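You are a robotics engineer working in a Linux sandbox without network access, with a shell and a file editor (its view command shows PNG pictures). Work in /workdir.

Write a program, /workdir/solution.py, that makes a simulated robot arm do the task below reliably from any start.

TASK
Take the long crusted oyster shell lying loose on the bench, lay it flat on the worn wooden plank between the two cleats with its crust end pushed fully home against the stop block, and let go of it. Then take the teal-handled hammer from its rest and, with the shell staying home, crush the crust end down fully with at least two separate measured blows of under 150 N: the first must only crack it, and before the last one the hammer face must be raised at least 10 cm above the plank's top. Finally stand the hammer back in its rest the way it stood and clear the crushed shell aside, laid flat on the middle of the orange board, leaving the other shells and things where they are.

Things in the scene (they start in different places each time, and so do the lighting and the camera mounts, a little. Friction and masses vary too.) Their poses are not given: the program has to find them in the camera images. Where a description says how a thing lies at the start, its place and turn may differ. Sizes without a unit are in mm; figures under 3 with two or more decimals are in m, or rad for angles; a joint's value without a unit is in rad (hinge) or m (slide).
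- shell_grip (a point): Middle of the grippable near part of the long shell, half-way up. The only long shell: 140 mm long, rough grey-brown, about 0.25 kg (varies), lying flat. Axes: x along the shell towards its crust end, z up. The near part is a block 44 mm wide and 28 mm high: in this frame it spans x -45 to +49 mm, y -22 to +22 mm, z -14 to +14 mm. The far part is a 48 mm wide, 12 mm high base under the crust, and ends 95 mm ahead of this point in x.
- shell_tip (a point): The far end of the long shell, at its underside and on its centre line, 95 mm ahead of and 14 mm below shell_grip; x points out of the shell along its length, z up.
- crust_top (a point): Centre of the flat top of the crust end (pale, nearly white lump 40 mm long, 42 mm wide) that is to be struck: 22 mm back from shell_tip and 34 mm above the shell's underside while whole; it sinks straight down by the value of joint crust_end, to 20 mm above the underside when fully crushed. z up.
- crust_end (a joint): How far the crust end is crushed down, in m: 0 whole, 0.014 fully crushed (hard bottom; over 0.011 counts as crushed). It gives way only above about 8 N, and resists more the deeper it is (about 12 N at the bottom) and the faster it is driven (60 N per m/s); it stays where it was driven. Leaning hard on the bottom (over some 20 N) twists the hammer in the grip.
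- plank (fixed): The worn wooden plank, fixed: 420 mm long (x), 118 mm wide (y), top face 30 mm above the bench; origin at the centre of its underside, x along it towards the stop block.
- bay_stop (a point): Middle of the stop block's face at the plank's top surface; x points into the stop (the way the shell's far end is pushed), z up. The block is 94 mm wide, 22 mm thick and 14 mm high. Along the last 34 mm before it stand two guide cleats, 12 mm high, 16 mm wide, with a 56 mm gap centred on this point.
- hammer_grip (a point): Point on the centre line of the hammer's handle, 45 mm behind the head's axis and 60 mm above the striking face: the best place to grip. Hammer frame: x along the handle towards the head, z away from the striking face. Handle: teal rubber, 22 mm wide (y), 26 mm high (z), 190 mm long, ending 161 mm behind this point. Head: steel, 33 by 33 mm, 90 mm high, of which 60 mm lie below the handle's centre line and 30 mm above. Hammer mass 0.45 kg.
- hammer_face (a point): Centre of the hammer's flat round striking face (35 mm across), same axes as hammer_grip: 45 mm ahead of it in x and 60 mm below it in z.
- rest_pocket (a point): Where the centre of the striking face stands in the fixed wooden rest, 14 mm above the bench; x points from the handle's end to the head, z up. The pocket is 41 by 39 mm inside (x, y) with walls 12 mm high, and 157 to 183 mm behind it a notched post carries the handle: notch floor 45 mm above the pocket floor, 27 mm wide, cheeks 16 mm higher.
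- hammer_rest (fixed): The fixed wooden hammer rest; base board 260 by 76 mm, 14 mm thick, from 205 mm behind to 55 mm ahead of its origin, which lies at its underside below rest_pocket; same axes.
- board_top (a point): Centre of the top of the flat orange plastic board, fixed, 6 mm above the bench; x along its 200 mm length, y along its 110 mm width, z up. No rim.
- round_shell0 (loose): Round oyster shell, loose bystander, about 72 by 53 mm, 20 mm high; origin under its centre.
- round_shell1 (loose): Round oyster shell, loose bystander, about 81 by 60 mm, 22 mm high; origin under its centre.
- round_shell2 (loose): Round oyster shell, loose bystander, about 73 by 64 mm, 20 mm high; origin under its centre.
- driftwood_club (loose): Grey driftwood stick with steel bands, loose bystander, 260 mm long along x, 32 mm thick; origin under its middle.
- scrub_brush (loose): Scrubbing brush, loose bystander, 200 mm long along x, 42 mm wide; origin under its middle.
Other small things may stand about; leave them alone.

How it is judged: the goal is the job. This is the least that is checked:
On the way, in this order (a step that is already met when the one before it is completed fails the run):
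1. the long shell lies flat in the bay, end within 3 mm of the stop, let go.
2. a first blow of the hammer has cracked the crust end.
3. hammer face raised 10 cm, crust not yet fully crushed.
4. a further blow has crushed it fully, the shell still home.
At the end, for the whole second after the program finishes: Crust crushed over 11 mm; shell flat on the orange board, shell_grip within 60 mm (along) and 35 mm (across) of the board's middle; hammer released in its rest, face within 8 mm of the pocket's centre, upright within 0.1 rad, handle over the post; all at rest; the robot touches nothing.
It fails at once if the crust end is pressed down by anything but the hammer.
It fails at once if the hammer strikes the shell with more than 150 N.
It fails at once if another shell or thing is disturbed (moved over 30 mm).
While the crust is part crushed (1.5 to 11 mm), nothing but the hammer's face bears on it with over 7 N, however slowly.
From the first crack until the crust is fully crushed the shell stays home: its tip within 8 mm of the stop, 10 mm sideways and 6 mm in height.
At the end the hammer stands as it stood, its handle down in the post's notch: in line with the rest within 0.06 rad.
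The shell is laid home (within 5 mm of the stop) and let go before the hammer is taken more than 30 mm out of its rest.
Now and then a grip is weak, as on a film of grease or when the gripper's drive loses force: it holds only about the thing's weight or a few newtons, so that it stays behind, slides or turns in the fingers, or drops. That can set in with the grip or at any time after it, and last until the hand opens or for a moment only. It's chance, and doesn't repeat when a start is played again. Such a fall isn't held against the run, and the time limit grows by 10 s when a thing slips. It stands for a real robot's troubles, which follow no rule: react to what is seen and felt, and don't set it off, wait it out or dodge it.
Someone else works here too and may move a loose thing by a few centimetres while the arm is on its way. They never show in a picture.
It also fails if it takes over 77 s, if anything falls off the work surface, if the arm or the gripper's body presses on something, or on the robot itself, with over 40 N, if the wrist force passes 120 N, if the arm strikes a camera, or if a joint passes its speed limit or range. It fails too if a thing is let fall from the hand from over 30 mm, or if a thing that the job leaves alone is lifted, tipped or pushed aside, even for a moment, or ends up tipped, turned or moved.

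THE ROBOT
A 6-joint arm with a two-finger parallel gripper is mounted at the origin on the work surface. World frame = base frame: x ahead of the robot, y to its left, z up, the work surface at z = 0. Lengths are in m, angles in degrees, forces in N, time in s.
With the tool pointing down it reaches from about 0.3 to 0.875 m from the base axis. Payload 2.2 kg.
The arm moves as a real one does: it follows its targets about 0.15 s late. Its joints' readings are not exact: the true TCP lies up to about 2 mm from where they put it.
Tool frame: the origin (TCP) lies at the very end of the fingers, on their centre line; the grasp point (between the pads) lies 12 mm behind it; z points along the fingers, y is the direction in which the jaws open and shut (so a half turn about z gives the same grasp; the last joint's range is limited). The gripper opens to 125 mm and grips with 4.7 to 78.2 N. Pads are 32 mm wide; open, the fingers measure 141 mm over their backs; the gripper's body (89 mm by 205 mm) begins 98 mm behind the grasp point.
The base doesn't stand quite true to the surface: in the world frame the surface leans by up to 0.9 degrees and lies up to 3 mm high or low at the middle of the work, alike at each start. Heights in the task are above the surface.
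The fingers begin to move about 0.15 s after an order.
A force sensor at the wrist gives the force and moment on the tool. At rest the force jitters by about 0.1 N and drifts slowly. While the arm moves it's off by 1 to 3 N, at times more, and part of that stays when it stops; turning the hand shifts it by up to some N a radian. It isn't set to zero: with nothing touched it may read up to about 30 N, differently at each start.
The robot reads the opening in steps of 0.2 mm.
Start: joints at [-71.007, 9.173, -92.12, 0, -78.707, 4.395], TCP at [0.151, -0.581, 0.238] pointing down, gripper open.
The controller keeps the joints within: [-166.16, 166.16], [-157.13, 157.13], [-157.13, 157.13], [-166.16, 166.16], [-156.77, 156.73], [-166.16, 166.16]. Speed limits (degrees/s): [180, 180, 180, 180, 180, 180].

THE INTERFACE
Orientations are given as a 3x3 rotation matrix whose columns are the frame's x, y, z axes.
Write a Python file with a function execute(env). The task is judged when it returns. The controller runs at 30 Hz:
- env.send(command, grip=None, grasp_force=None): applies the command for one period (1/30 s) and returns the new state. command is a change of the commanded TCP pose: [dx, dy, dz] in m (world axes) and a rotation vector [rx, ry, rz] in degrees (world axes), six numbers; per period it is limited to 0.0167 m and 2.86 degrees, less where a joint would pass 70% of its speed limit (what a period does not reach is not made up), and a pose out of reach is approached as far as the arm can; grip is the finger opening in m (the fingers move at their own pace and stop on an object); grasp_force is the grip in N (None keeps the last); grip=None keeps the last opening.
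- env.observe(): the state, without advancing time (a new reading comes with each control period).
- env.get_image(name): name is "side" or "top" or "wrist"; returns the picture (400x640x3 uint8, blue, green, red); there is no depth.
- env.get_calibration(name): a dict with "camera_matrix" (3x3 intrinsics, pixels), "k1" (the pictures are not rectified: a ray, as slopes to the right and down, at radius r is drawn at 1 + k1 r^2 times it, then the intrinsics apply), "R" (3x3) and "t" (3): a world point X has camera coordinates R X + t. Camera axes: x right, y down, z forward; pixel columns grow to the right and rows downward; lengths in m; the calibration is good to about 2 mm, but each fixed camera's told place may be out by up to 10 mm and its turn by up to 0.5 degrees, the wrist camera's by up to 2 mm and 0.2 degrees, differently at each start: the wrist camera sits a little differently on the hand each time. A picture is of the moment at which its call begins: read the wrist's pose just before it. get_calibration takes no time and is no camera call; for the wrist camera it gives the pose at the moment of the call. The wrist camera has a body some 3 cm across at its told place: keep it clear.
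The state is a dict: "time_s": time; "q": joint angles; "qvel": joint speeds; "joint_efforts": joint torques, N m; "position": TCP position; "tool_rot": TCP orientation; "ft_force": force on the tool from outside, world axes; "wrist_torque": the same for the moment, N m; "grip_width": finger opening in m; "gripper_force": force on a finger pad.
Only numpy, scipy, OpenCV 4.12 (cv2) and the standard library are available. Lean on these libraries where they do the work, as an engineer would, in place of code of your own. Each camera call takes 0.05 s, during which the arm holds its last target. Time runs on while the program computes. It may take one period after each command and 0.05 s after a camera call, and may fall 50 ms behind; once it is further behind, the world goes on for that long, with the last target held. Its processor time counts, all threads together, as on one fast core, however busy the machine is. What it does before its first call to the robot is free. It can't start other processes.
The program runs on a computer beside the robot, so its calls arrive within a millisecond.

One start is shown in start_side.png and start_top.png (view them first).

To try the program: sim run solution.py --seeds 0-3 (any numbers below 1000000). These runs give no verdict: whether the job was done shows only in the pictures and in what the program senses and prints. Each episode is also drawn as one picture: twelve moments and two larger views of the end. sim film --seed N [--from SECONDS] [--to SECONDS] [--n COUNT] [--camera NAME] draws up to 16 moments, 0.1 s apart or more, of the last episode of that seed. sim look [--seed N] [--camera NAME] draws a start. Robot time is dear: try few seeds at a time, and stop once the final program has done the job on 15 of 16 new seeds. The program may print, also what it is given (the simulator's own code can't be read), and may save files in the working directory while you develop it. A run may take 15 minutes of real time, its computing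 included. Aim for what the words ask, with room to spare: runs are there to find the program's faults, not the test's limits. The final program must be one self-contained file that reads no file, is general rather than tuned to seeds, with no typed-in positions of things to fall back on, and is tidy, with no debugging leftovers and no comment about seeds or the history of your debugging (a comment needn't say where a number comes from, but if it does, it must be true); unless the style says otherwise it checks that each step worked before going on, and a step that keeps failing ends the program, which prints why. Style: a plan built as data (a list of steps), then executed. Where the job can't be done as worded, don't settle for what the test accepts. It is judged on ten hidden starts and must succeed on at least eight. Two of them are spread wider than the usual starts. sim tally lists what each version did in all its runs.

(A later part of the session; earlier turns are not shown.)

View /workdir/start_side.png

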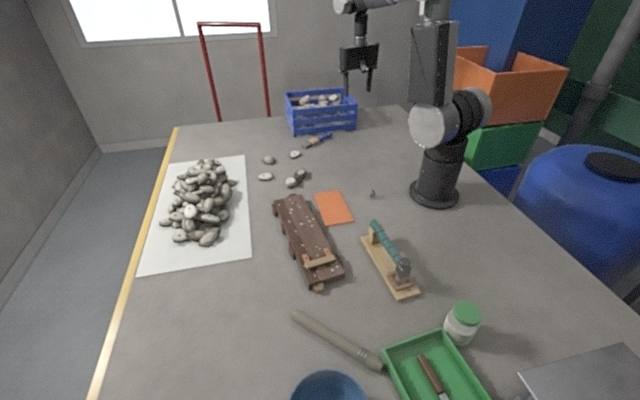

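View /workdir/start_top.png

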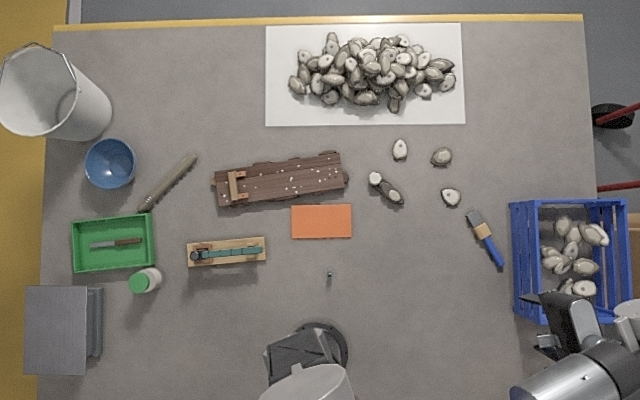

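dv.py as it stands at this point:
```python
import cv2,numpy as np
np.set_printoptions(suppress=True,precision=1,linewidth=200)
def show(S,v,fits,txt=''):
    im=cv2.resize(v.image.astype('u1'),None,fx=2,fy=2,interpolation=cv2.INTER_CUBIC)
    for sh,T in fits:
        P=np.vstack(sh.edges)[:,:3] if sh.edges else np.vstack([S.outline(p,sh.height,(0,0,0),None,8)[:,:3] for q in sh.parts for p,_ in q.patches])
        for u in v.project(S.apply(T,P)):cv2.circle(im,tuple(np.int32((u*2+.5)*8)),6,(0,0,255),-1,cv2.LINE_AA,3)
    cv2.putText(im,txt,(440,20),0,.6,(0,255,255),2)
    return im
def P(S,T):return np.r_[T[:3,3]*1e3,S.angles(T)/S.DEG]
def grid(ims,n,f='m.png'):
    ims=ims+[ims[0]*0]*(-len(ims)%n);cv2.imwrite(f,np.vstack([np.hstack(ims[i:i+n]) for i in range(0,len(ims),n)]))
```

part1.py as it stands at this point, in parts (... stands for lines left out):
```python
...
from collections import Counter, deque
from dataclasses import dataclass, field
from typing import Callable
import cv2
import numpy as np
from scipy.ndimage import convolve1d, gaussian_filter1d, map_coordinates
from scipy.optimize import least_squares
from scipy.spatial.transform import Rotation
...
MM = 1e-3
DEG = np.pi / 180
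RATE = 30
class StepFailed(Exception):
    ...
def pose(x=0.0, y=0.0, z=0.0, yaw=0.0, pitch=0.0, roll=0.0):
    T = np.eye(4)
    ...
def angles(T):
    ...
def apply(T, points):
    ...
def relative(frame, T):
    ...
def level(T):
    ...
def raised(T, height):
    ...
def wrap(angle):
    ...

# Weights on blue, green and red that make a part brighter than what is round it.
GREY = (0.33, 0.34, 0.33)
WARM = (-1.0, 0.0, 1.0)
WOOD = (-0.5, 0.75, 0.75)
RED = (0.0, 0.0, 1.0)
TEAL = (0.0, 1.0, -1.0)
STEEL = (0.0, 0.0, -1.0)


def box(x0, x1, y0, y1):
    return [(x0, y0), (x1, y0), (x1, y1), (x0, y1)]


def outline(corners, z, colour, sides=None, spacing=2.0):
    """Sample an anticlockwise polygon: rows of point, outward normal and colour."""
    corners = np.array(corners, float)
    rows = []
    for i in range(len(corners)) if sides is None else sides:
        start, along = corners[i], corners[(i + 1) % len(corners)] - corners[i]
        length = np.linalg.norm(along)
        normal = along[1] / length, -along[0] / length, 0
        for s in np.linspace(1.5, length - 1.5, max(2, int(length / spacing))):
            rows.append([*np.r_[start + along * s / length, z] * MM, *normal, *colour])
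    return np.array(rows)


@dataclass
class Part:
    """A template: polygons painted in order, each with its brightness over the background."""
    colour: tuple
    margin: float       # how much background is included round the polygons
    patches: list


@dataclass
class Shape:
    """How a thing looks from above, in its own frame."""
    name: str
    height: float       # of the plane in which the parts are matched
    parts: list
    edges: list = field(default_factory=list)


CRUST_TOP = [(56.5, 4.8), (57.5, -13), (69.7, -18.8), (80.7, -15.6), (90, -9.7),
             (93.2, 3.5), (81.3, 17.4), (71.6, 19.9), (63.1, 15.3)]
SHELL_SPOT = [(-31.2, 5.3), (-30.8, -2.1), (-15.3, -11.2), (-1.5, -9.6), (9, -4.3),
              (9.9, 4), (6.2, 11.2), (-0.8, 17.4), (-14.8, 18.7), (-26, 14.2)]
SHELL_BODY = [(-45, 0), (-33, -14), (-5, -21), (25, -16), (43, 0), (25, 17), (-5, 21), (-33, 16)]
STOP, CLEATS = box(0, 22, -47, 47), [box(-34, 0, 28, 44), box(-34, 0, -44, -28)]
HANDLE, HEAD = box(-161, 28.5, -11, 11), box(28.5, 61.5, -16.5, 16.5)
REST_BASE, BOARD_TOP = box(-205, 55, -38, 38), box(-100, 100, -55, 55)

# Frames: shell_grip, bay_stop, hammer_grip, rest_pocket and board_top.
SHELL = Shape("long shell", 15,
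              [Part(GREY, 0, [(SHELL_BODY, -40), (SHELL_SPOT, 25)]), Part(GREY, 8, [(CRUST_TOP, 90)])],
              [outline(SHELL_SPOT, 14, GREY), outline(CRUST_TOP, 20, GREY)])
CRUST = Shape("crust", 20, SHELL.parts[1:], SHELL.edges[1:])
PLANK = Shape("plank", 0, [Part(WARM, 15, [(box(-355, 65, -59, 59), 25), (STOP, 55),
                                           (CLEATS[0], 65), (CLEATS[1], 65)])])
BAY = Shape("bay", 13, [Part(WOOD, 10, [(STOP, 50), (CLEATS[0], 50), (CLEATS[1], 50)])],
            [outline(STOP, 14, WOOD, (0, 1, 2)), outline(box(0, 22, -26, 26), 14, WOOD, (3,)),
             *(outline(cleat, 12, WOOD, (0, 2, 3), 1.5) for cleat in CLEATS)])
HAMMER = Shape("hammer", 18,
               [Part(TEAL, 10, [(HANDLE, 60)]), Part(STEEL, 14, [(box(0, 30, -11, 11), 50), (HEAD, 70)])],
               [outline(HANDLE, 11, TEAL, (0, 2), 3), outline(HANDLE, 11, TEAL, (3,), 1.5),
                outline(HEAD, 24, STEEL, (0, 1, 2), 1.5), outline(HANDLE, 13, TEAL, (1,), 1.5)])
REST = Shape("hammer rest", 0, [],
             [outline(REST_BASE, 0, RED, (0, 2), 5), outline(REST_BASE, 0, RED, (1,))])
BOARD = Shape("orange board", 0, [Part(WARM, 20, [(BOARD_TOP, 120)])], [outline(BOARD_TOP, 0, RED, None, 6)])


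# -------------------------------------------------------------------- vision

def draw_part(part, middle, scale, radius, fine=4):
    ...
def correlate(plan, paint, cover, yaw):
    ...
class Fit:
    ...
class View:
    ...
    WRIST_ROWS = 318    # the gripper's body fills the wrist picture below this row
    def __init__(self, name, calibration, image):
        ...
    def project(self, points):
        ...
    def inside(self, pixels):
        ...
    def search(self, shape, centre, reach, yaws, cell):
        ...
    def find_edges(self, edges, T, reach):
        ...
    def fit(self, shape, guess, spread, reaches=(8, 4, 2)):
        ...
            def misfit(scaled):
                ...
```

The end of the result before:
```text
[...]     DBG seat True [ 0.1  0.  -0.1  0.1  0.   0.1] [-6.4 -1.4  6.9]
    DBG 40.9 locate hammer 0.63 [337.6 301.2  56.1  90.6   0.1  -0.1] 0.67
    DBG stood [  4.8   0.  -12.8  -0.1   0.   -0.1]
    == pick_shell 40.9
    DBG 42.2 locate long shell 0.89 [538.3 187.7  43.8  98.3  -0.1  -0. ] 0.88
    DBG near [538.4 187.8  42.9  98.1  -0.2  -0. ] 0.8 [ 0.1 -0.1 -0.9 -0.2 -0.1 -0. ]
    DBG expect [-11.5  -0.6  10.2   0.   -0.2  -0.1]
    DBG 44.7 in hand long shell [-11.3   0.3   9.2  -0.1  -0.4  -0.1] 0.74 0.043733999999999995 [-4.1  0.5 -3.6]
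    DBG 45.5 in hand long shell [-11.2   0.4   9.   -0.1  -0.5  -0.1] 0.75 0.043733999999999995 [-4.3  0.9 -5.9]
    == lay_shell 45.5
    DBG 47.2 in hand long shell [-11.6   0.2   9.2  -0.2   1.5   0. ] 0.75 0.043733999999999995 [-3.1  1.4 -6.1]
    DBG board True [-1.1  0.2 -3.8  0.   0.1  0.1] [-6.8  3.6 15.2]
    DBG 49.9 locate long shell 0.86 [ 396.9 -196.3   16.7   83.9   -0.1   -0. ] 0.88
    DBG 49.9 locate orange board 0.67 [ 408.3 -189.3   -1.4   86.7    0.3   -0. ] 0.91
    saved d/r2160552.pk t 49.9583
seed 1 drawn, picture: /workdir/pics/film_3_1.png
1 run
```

```bash
cd /workdir; python3 -c "
import pickle,cv2,numpy as np
from dv import *
L,I=pickle.load(open('d/r2160552.pk','rb'))
print([(i,round(x[3]['time_s'],1)) for i,x in enumerate(I)])
grid([cv2.resize(I[i][2][:325,200:450],None,fx=2,fy=2,interpolation=cv2.INTER_CUBIC) for i in (3,5,7,8,9,10,12,13,15,17,19,20)],4)
"
```

View /workdir/m.png

View /workdir/pics/film_3_1.png

```text
[(0, 0.0), (1, 3.2), (2, 5.3), (3, 6.5), (4, 7.8), (5, 8.6), (6, 10.6), (7, 14.4), (8, 15.9), (9, 17.2), (10, 18.5), (11, 19.8), (12, 20.6), (13, 22.0), (14, 22.0), (15, 26.7), (16, 26.8), (17, 32.7), (18, 32.7), (19, 37.2), (20, 40.9), (21, 42.2), (22, 43.4), (23, 44.7), (24, 45.5), (25, 47.2), (26, 49.9)]
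```

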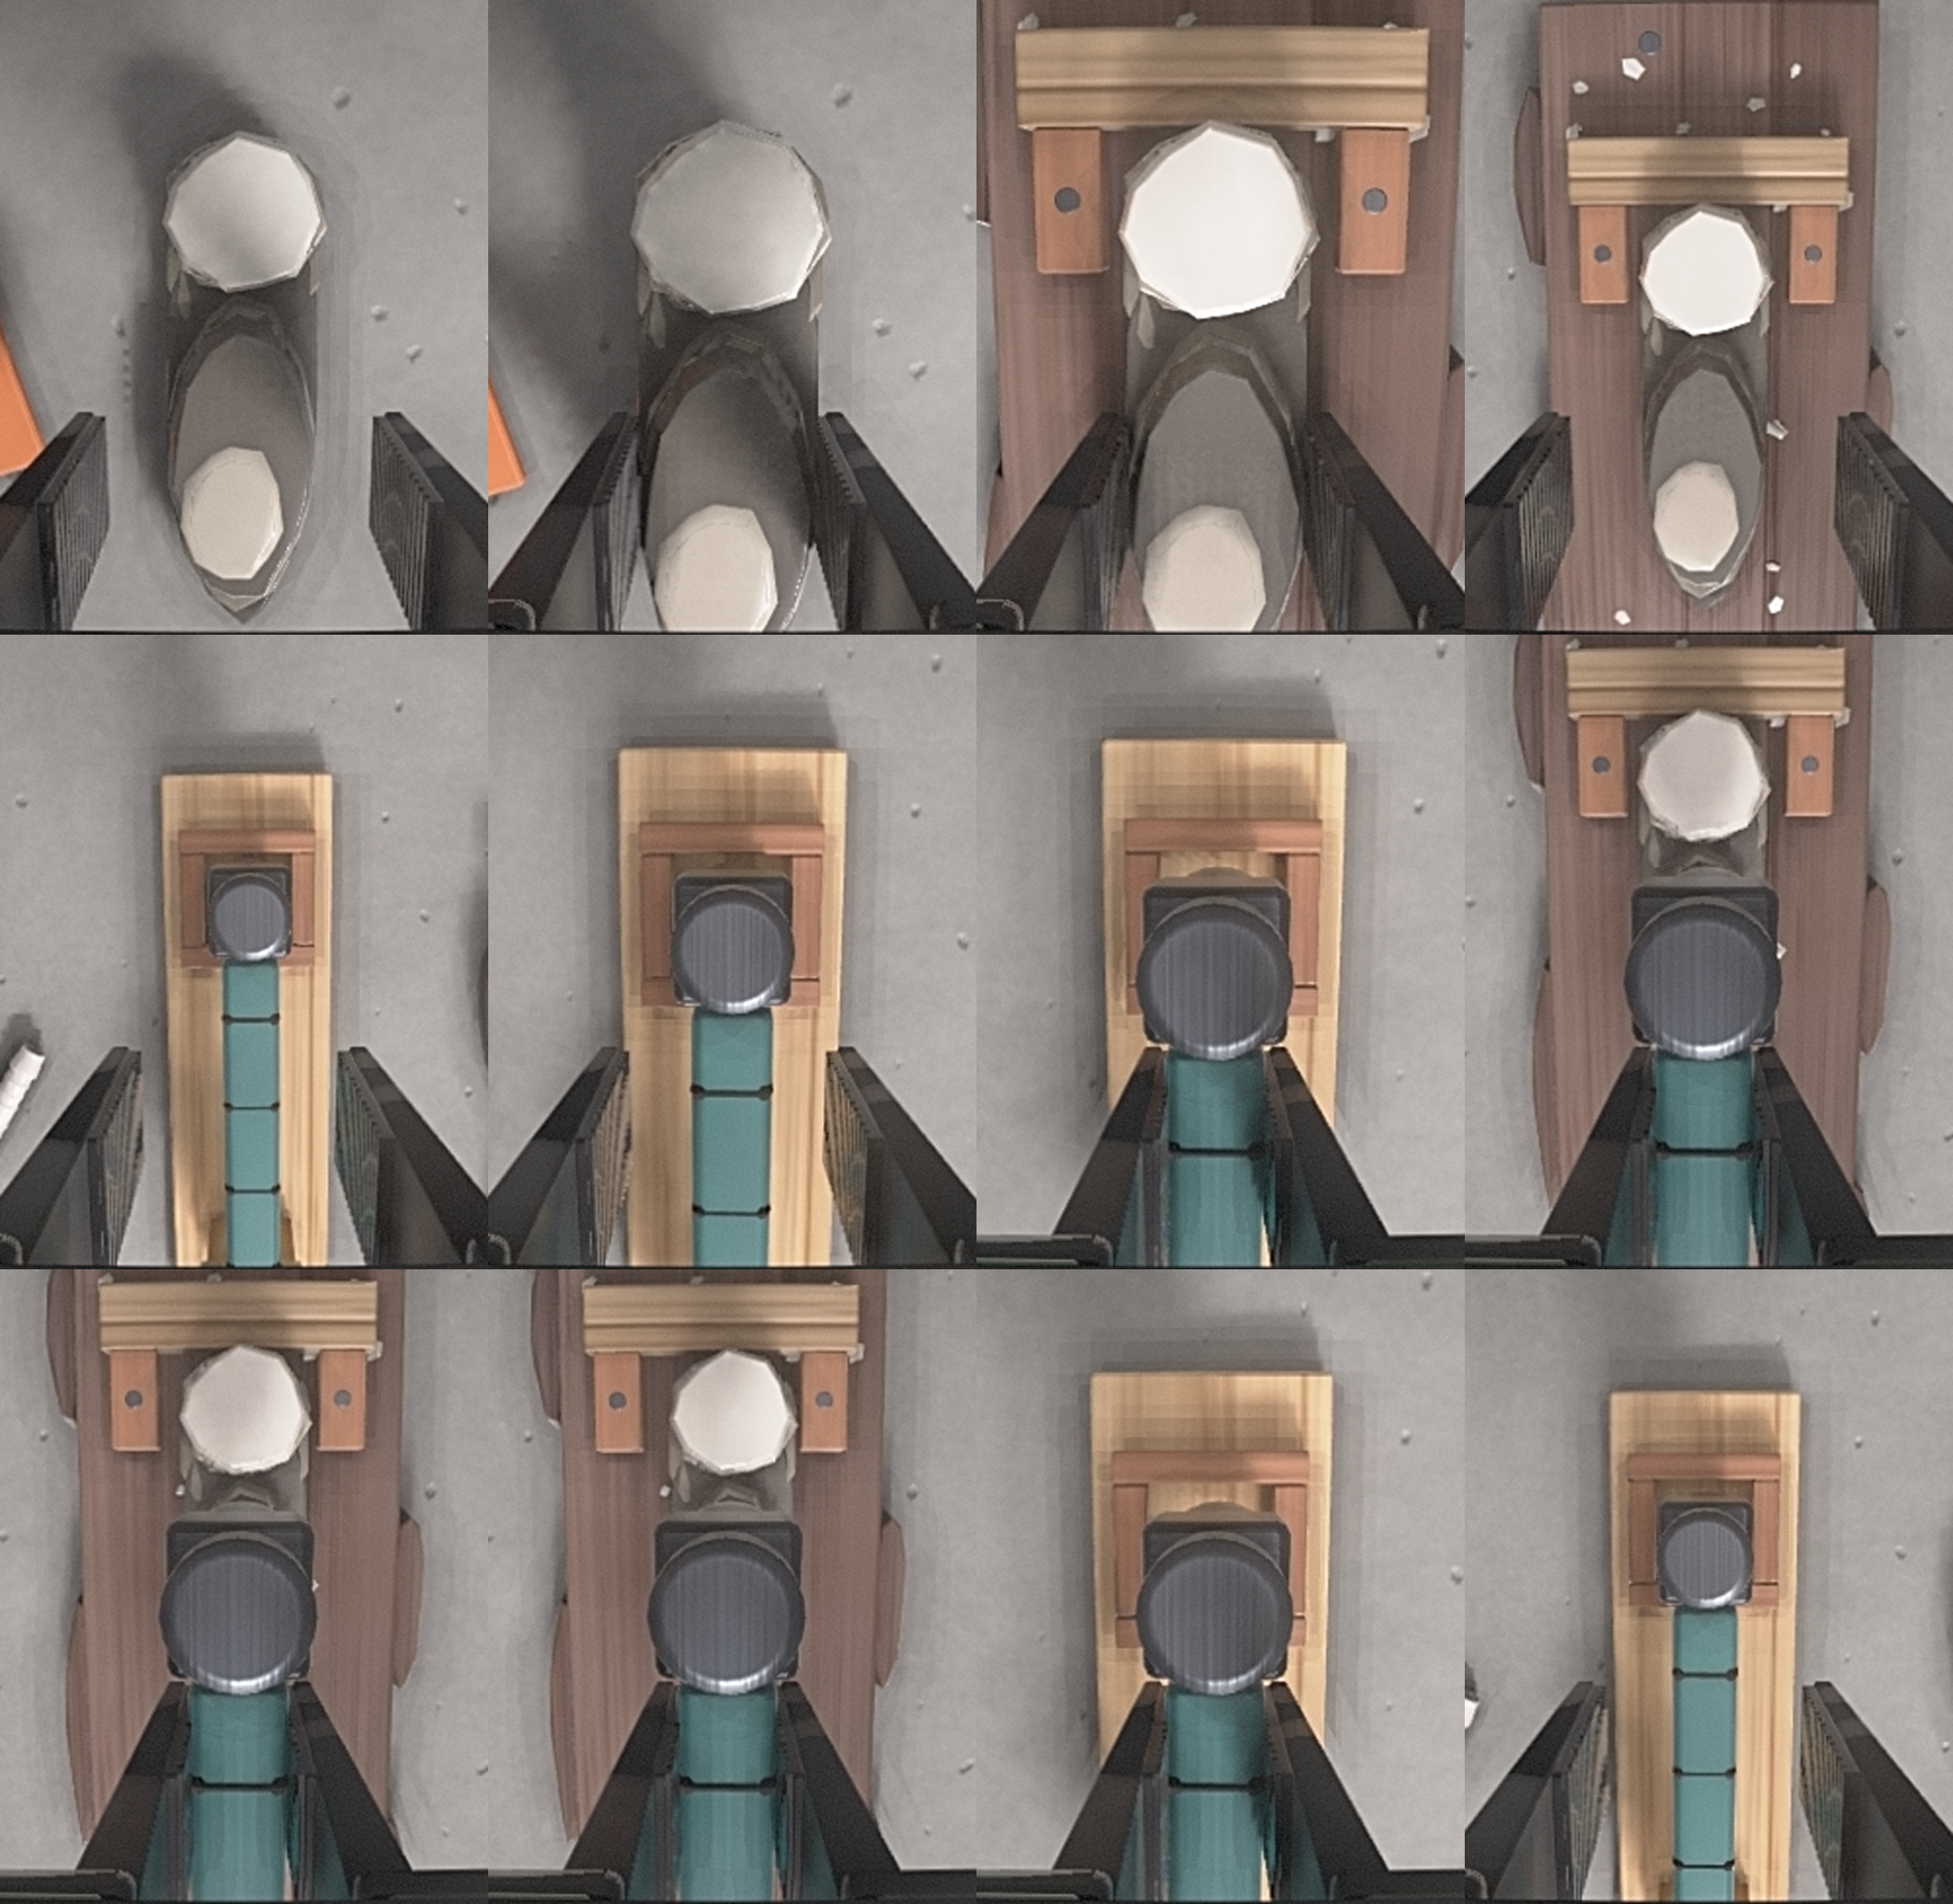

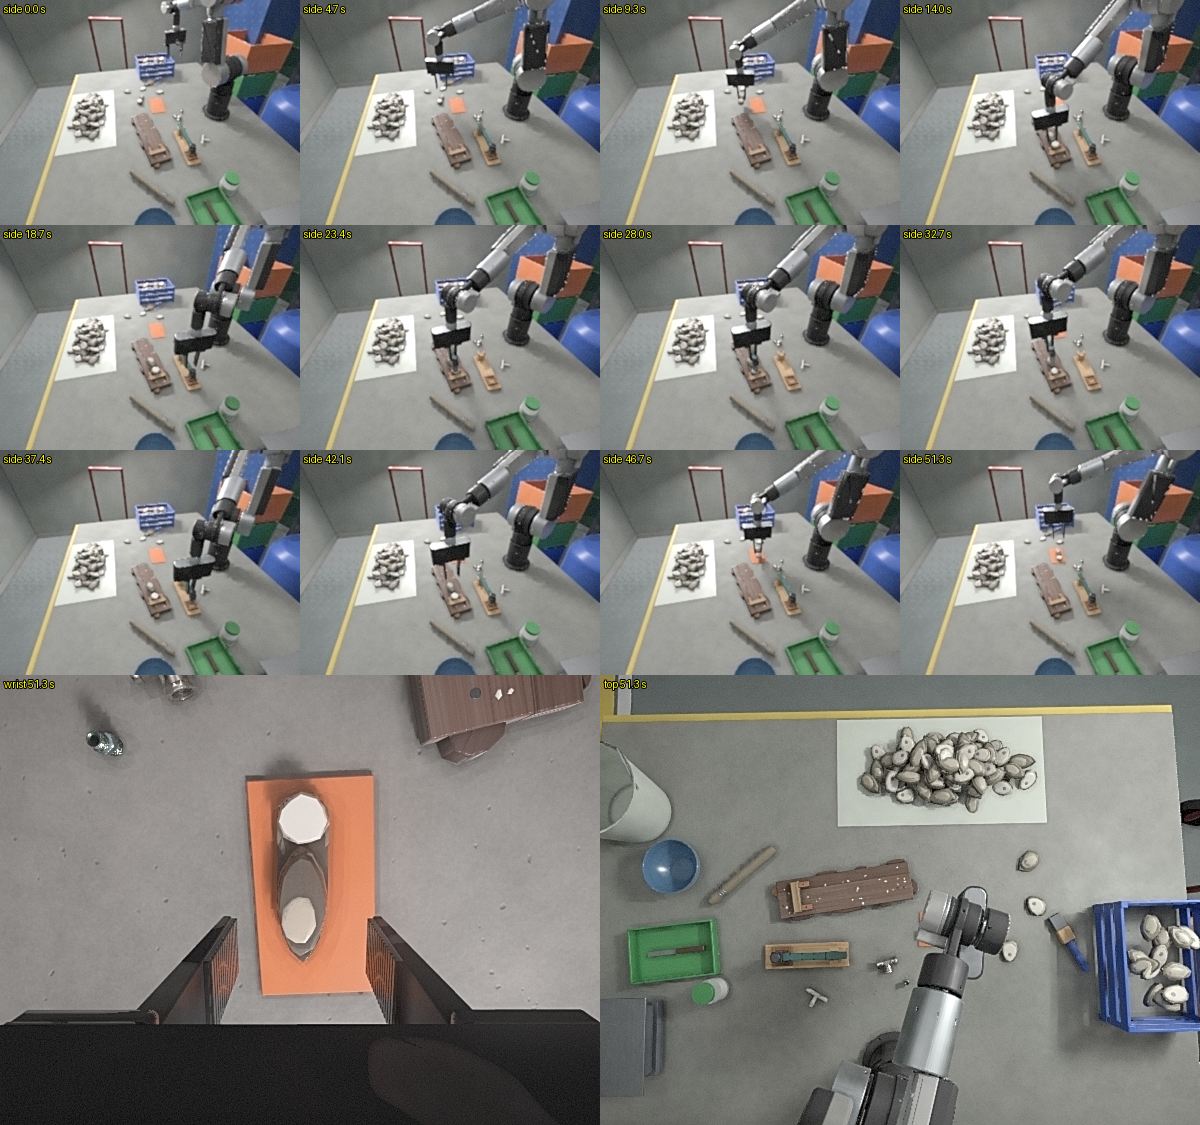

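```bash
cd /workdir; cat > t2.py <<'E'
import pickle,cv2,numpy as np,part1 as S
from part1 import *
from dv import *
L,I=pickle.load(open('d/r2160552.pk','rb'))
print(I[9][1]['camera_matrix'],I[9][1]['k1'])
def ortho(v,T,z,ext,k=8):
    x=np.arange(ext[0],ext[1],1/k);y=np.arange(ext[3],ext[2],-1/k);X,Y=np.meshgrid(x,y)
    im=cv2.remap(v.image,v.project(apply(T,np.stack([X,Y,X*0+z],-1)*MM)).astype('f4'),None,cv2.INTER_CUBIC).clip(0,255)
    im=(255*(im/255)**.8).astype('u1')
    for a in range(ext[0],ext[1],10):cv2.line(im,((a-ext[0])*k,0),((a-ext[0])*k,20),(0,0,255));cv2.putText(im,str(a),((a-ext[0])*k,35),0,.5,(0,0,255))
    for b in(-15,0,15):cv2.line(im,(0,(ext[3]-b)*k),(3000,(ext[3]-b)*k),(0,255,0))
    return im
T=pose(.3373,.3413,.0088,90.7*DEG)@pose(-.045,0,.06)
ims=[]
for i in (9,10,11):
    v=View(*I[i][:3]);ims+=[ortho(v,T,13,(-50,70,-25,25)),ortho(v,T,30,(-50,70,-25,25))]
L1,I1=pickle.load(open('d/p1.pk','rb'));v=View('wrist',*I1['h130'][:2]);T=pose(.5186,.4464,.0108,98.1*DEG)@pose(-.045,0,.06)
ims+=[ortho(v,T,13,(-50,70,-25,25)),ortho(v,T,30,(-50,70,-25,25))]
v=View('wrist',*I1['h220'][:2]);ims+=[ortho(v,T,13,(-170,-50,-25,25)),ortho(v,T,13,(-50,70,-25,25))]
grid(ims,2)
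E
python3 t2.py
```

View /workdir/m.png

```text
[[425.4   0.  319.7]
 [  0.  425.4 193.4]
 [  0.    0.    1. ]] -0.11753786446599572
```

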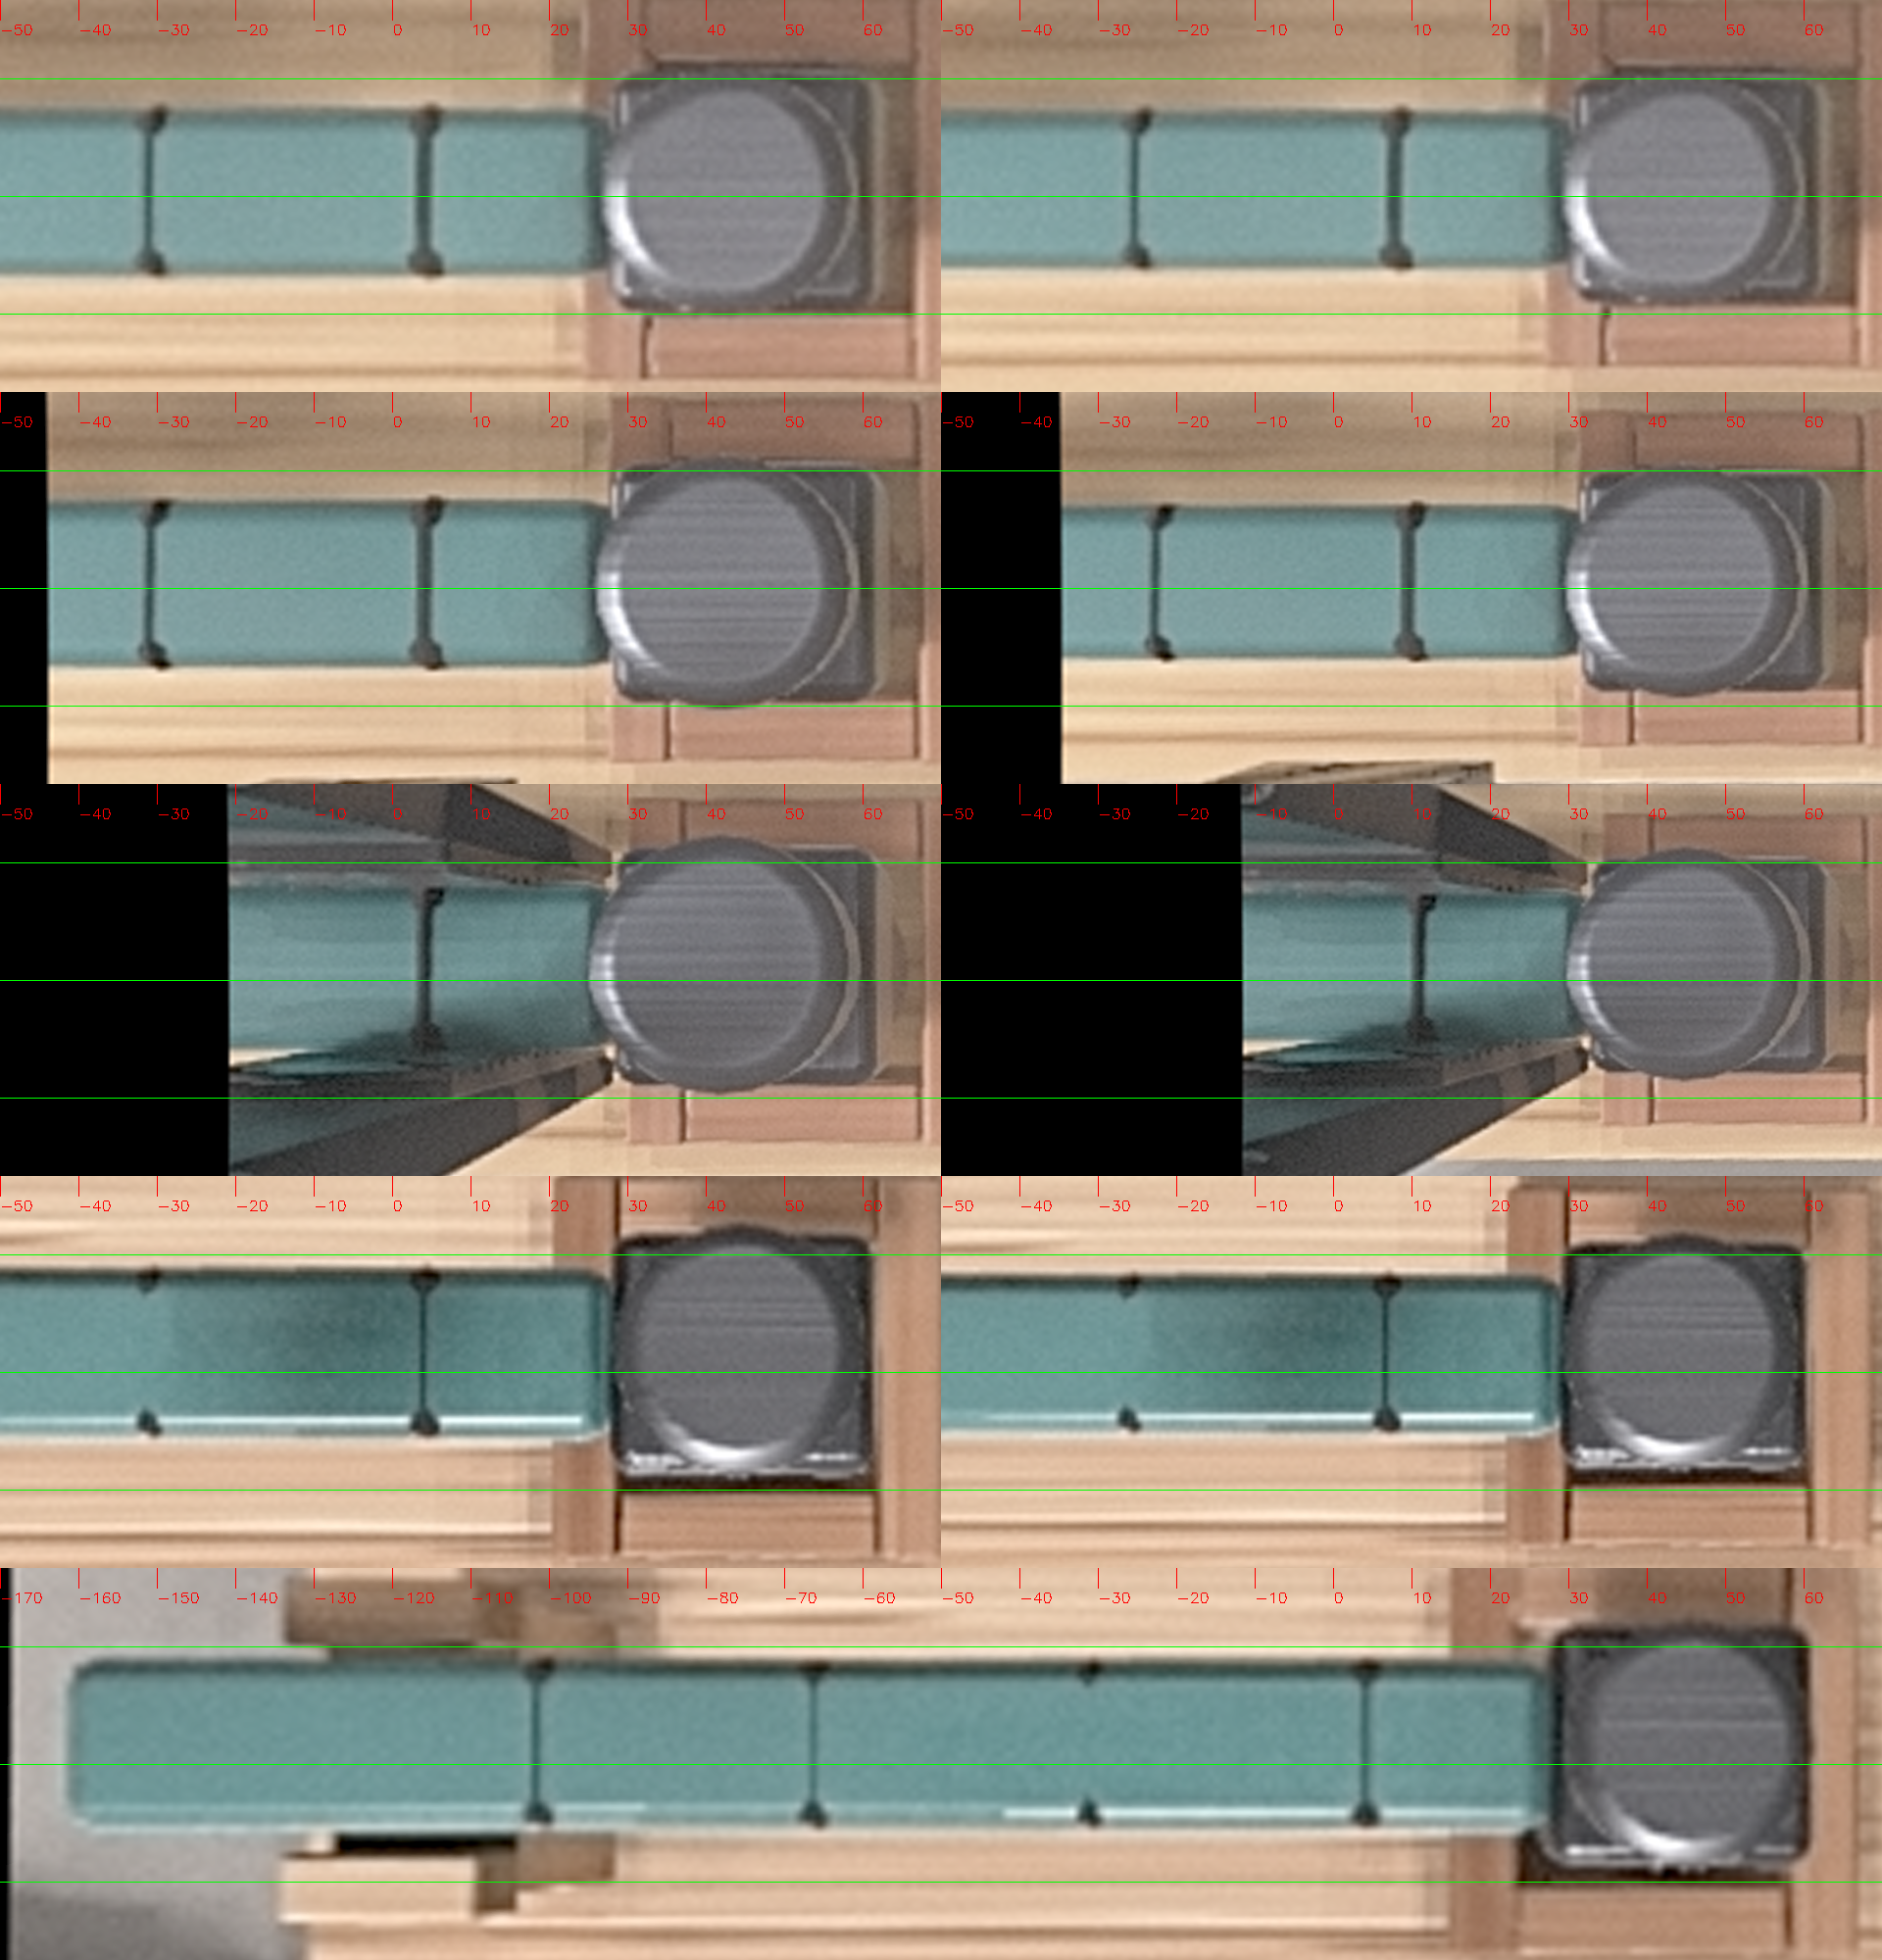

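```bash
cd /workdir; python3 - <<'E'
s=open('part1.py').read()
s=s.replace("HANDLE, HEAD = box(-161, 28.5, -11, 11), box(28.5, 61.5, -16.5, 16.5)","""HANDLE, HEAD = box(-161, 28.5, -10.5, 10.5), box(28.5, 61.3, -15, 15)
HEAD_CAP = [(45 + 15 * np.cos(a), 15 * np.sin(a)) for a in np.arange(0, 360, 15) * DEG]
HANDLE_SEAMS = [box(x - 0.8, x + 0.8, -10, 10) for x in (4.2, -31, -66.2, -101.4)]""")
a=s.index("               [outline(HANDLE, 11, TEAL, (0, 2), 3)");b=s.index("REST = Shape")
s=s[:a]+"""               [outline(HANDLE, 11, TEAL, (0, 2), 4), outline(HANDLE, 11, TEAL, (3,)),
                outline(box(52, 61.3, -15, 15), 13, STEEL, (0, 1, 2)),
                outline(HEAD_CAP, 28, STEEL, (4, 5, 6, 7, 16, 17, 18, 19)),
                outline(HEAD_CAP, 28, NOT_TEAL, (10, 11, 12, 13)),
                *(outline(seam, 13, DARK, (1, 3), 3) for seam in HANDLE_SEAMS)])
"""+s[b:]
s=s.replace("STEEL = (0.0, 0.0, -1.0)","NOT_TEAL = (0.0, -1.0, 1.0)\nSTEEL = (0.0, 0.0, -1.0)\nDARK = (-0.33, -0.34, -0.33)")
s=s.replace("for s in np.linspace(1.5, length - 1.5, max(2, int(length / spacing))):\n            rows.append([*np.r_[start + along * s / length, z] * MM, *normal, *colour])",
"count = max(2, int(length / spacing))\n        for share in (np.arange(count) + 1) / (count + 1):\n            rows.append([*np.r_[start + along * share, z] * MM, *normal, *colour])")
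s=s.replace("outline(REST_BASE, 0, RED, (0, 2), 5), outline(REST_BASE, 0, RED, (1,))","outline(REST_BASE, -2, RED, (0, 2), 5), outline(REST_BASE, -2, RED, (1,))")
open('part1.py','w').write(s)
E
cat > t3.py <<'E'
import pickle,cv2,numpy as np,part1 as S
from part1 import *
from dv import *
exec(open('part2.py').read().split('def P(')[0])
L,I=pickle.load(open('d/r2160552.pk','rb'))
def H(st):
    T=pose(*st['position']);T[:3,:3]=st['tool_rot']@FLIP;return T
ims=[]
T=pose(.3373,.3413,.0108,90.7*DEG)@pose(-.045,0,.06)
for i in (9,10,20):
    v=View(*I[i][:3]);f=v.fit(HAMMER,T,LYING);print(i,P(S,relative(T,f.pose)),round(f.support,2))
    ims.append(show(S,v,[(HAMMER,f.pose)])[:,440:840])
for i in (11,12,13,15,17,19):
    v=View(*I[i][:3]);h=H(I[i][3]);f=v.fit(HAMMER,h@pose(-.004,0,.022),HELD);print(i,P(S,relative(h,f.pose)),round(f.support,2))
    ims.append(show(S,v,[(HAMMER,f.pose)])[:,440:840])
grid(ims,5)
c=np.array([.151,-.581,.238]);prev=0
for k,(cmd,kw,st) in enumerate(L):
    c=c+cmd[:3];mv=np.abs(cmd).max()>1e-7
    if not mv: prev+=1
    else: prev=0
    if prev in(6,9,12) : print(round(st['time_s'],1),prev,(st['position']-c)*1e3,st['ft_force'],st['wrist_torque']*100,st['gripper_force'])
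E
python3 t3.py
```

View /workdir/m.png

```text
9 [-0.1  0.3 -2.2 -0.  -0.1 -0.1] 0.86
10 [ 0.1  0.5 -1.7  0.  -0.1 -0.2] 0.9
20 [-2.1  0.2 -2.1 -0.2 -0.2 -0.1] 0.88
11 [-3.9  1.5 21.9 -0.  -2.5 -0. ] 0.66
12 [-3.7  1.5 21.7 -0.  -3.  -0. ] 0.67
13 [-3.7  1.5 21.6 -0.  -3.1 -0. ] 0.71
15 [-3.9  1.6 21.5 -0.1 -2.5 -0. ] 0.7
17 [-3.8  1.6 21.6 -0.  -2.8 -0. ] 0.7
19 [-3.7  1.5 21.8  0.  -3.  -0. ] 0.64
3.0 6 [-2.2 -1.9 -1.2] [-5.   0.8 -3.2] [3.1 1.9 8.3] 0.0
3.1 9 [-0.7 -1.2  0.2] [-4.2  0.5 -3.2] [0.5 2.9 7.3] 0.0
3.2 12 [-0.1 -0.8  0.6] [-4.1  0.7 -3.4] [0.7 3.9 8.2] 0.0
5.1 6 [0.5 2.3 1.3] [-2.1  1.9 -3.4] [3.2 3.4 5.5] 0.0
5.2 9 [0.9 2.  1.3] [-2.1  1.6 -3.1] [2.  4.3 4.2] 0.0
5.3 12 [0.9 1.7 1.1] [-1.9  1.6 -3.2] [3.  5.7 3.9] 0.0
6.1 6 [0.9 0.1 1.9] [-1.7  1.2 -2.8] [1.6 2.9 4.9] 0.0
6.2 9 [0.9 0.  1.5] [-2.   1.7 -3.8] [3.2 7.  4.5] 0.0
6.5 6 [ 0.  -1.   1.1] [-1.9  1.4 -3.5] [3.3 5.4 3.9] 0.0
7.4 6 [0.3 0.3 0.9] [-1.9  1.1 -3. ] [1.8 3.2 3.7] 0.0
7.5 9 [0.3 0.3 0.7] [-2.3  1.4 -3.3] [4.  6.4 3.4] 0.0
7.6 12 [0.4 0.2 0.8] [-2.   1.6 -3.4] [1.5 4.  3.5] 0.0
8.6 6 [-0.3  0.8 -0.2] [-2.   1.8 -6.7] [1.  8.9 4.7] 77.68702983856201
10.5 6 [-0.2 -0.9  1.6] [-3.9  0.7 -6.5] [-4.1  2.9  6.3] 77.68723726272583
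10.6 9 [ 0.4 -0.5  1.4] [-4.2  1.2 -6.3] [1.6 2.2 6.6] 77.68680810928345
10.7 12 [ 0.5 -0.5  1. ] [-4.2  1.  -6.5] [0.2 3.8 6.8] 77.68696546554565
11.7 6 [-0.1  0.7 -0.5] [-4.1  0.6 -6.3] [-2.9  4.1  7.7] 77.68733739852905
13.2 6 [ 0.4  0.  -0.3] [-3.9  0.9 -5.3] [-6.  -3.5  8.4] 77.69155025482178
14.5 6 [0.2 0.3 0.5] [-3.2 -3.4 -5.8] [-115.4  -21.6   16. ] 77.68056392669678
14.6 9 [0.  0.5 0.4] [-3.8 -3.3 -3. ] [-47.2   1.2   7.1] 0.0
14.7 12 [0.3 2.7 1.1] [-4.2  1.1 -2.7] [5.5 4.3 6.8] 0.0
15.8 6 [-0.4 -0.7 -0.5] [-4.1  1.3 -3.9] [4.5 4.7 7. ] 0.0
15.9 9 [-0.1 -0.3 -0.1] [-4.2  0.9 -3.5] [1.2 4.7 7.5] 0.0
17.1 6 [2.1 1.4 2.7] [-3.7  1.4 -3.8] [3.6 6.7 6.8] 0.0
17.2 9 [1.5 0.7 1.9] [-3.5  1.8 -3.6] [3.7 4.9 6. ] 0.0
18.0 6 [0.2 0.9 1.8] [-3.5  1.6 -3.3] [6.8 1.1 6.7] 0.0
18.1 9 [0.4 1.  1.4] [-3.7  1.1 -3.7] [0.3 6.1 5.5] 0.0
18.5 6 [0.3 0.5 0.8] [-3.8  1.1 -3.2] [2.3 4.7 5.4] 0.0
19.4 6 [0.4 0.4 0.9] [-3.5  1.3 -3.5] [4.5 2.1 6.2] 0.0
19.5 9 [0.5 0.6 0.9] [-3.4  1.1 -3.5] [2.9 4.6 5.6] 0.0
19.6 12 [0.6 0.7 0.9] [-3.5  1.2 -3.5] [4.  5.  5.7] 0.0
20.6 6 [-0.4 -0.3 -0.3] [-3.8  0.8 -8. ] [-12.9   4.3   6.7] 77.80394556932151
21.9 6 [-1.3  0.9  0.5] [-4.4  0.6 -7.9] [-11.1  -0.7   6.6] 77.80278101563454
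22.0 9 [-0.7  1.2  1. ] [-4.3  0.9 -7.6] [-9.1  1.   7. ] 77.80303560197353
22.8 6 [0.7 0.7 1.4] [-3.8  0.9 -7.6] [-9.4  0.6  6.2] 77.80354323796928
22.9 9 [0.8 0.6 1.1] [-3.7  1.1 -7.5] [-7.7 -0.5  6.1] 77.80310142785311
24.6 6 [-0.   0.2 -0.3] [-5.1  0.4 -9. ] [-15.4  14.3   7.6] 77.80411904677749
24.7 9 [0.6 0.5 0.5] [-3.5  1.5 -7.3] [-4.8 -6.8  5.8] 77.80286366119981
25.1 6 [ 0.   0.2 -0. ] [-4.1  1.2 -7.9] [-8.8  1.8  6.6] 77.8032317943871
25.6 6 [ 0.  -0.2  2.3] [-4.7 -1.8  0.4] [-60.9  43.8  15.6] 77.76718533597887
25.7 9 [ 0.4 -0.1  2.2] [-6.1 -2.8  0.9] [-98.   67.4  14.8] 77.76849651709199
25.8 12 [ 0.5 -0.1  1.8] [-6.3 -2.9  1.1] [-98.8  71.9  16.6] 77.76795462705195
26.6 6 [0.4 0.5 0.1] [-4.3  0.8 -8.2] [-13.8   2.2   6.8] 77.80418054200709
26.7 9 [0.5 0.5 0.2] [-4.1  1.1 -7.6] [-7.9  1.2  5.9] 77.80313741415739
27.6 6 [0.7 0.8 1.5] [-3.8  0.7 -7.7] [-8.8  0.9  6. ] 77.80345123261213
27.7 9 [0.8 0.7 1.2] [-4.1  0.8 -8. ] [-8.1 -0.1  7.6] 77.80338593758643
28.0 6 [0.3 0.2 0.7] [-4.1  1.2 -7.9] [-9.3  0.6  7.7] 77.80322564765811
30.2 6 [-1.1 -0.3 -2.8] [-4.8  1.  -8.4] [-12.8   5.3   7.2] 77.8035092074424
30.3 9 [-1.  -0.2 -1.9] [-4.   1.  -7.3] [-7.5  1.1  7. ] 77.80360649339855
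30.7 6 [0.4 0.5 0.4] [-4.   1.1 -7.6] [-8.2  0.7  7.5] 77.80220677144825
31.5 6 [ 0.2 -0.3  3.2] [-6.  -1.4  1.9] [-53.5  72.   12.5] 77.75432861410081
31.6 9 [ 0.5 -0.2  3. ] [-6.5 -2.6  2.5] [-83.1  75.9  14.6] 77.75735311210155
31.7 12 [ 0.5 -0.2  2.8] [-6.6 -2.7  2.5] [-88.3  75.7  16.3] 77.75810619816184
32.6 6 [0.4 0.2 0. ] [-4.2  0.7 -8.1] [-14.    3.3   7.4] 77.80474157072604
32.7 9 [0.4 0.3 0.1] [-4.1  1.  -7.5] [-8.2  1.7  7.4] 77.80372238717973
33.5 6 [0.7 0.8 1.4] [-4.2  0.9 -7.5] [-10.1  -0.4   6.9] 77.80268881469965
33.6 9 [0.7 0.7 1.2] [-4.4  1.3 -7.7] [-8.8  2.7  8. ] 77.80401466414332
34.0 6 [0.  0.1 0.6] [-4.2  0.7 -8. ] [-10.5   4.3   6.6] 77.80406774953008
37.1 6 [1.3 0.9 2.1] [-3.5  1.3 -7.9] [-5.8 -0.1  5.6] 77.80418283306062
37.2 9 [1.4 1.  1.8] [-3.6  1.3 -7.5] [-6.4  2.8  6.2] 77.80253539793193
37.4 12 [0.9 0.4 1.1] [-3.5  1.6 -7.8] [-9.5  3.9  5.3] 77.80445910058916
38.3 6 [-0.1 -0.1 -0.2] [-3.3  1.  -7.7] [-8.3  2.6  6.1] 77.80366147868335
39.6 6 [0.3 0.4 0.5] [-5.8 -1.3  3.4] [-49.3  63.9  11.2] 77.75369513779879
39.7 9 [0.3 0.6 0.4] [-6.6 -0.1 -1.7] [-17.2  36.    0.7] 0.0039701822970528156
39.8 12 [0.6 0.9 0.3] [-4.   1.1 -3.2] [-1.4  7.6  6.8] 0.0
40.8 6 [-0.5 -0.2 -1.3] [-3.8  1.3 -3.6] [1.8 5.7 6.1] 0.0
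40.9 9 [-0.5 -0.2 -0.8] [-3.7  1.2 -2.8] [3.3 4.4 6.2] 0.0
42.1 6 [-1.4  0.5 -0.6] [-4.2  0.8 -2.9] [1.5 2.5 6.7] 0.0
42.2 9 [-0.8  0.9  0. ] [-4.2  0.7 -3.1] [1.9 3.3 7.7] 0.0
42.9 6 [1.  1.1 2.4] [-3.9  0.9 -3.1] [2.7 0.1 6.5] 0.0
43.0 9 [1.2 1.1 2.1] [-4.3  0.7 -3.4] [2.4 4.9 6.7] 0.0
43.4 6 [0.3 0.4 0.8] [-4.3  0.8 -3.2] [3.2 4.9 7.4] 0.0
44.3 6 [0.4 0.3 0.9] [-4.3  1.  -3.2] [3.3 4.2 7.2] 0.0
44.4 9 [0.4 0.4 0.8] [-4.2  0.8 -3.3] [2.5 5.8 7.4] 0.0
44.5 12 [0.5 0.4 0.9] [-4.1  1.  -3.2] [4.4 4.1 6.9] 0.0
45.5 6 [-0.3  0.1 -0.2] [-4.3  1.  -6.2] [-1.6  5.4  6.7] 77.55626822137856
47.1 6 [1.2 0.6 1.9] [-2.9  1.2 -6.2] [-4.8 -0.   5.5] 77.55733707250329
47.2 9 [1.1 0.7 1.5] [-3.6  1.4 -6. ] [-0.1  6.5  5.1] 77.55636762311042
48.3 6 [0.9 0.  2.1] [-6.9  3.3 15.5] [86.6 63.1 11.3] 77.67061990394723
48.4 9 [ 1.1 -0.1  1.9] [-6.2  1.2  1.3] [ 4.9 49.8 -0.5] 0.43619429692626
48.5 12 [-0.1  0.4  0.2] [-4.7  1.7 -3.3] [ 6.9 21.8  5.6] 0.0
49.7 6 [-0.8  0.7 -1.7] [-3.5  1.  -3.9] [4.7 7.  5.9] 0.0
49.8 9 [-0.9  0.8 -1.1] [-2.8  0.9 -3.2] [3.5 3.1 5.8] 0.0
49.9 12 [-0.5  0.7 -0.5] [-3.2  1.1 -3.2] [2.1 4.3 5.4] 0.0
```

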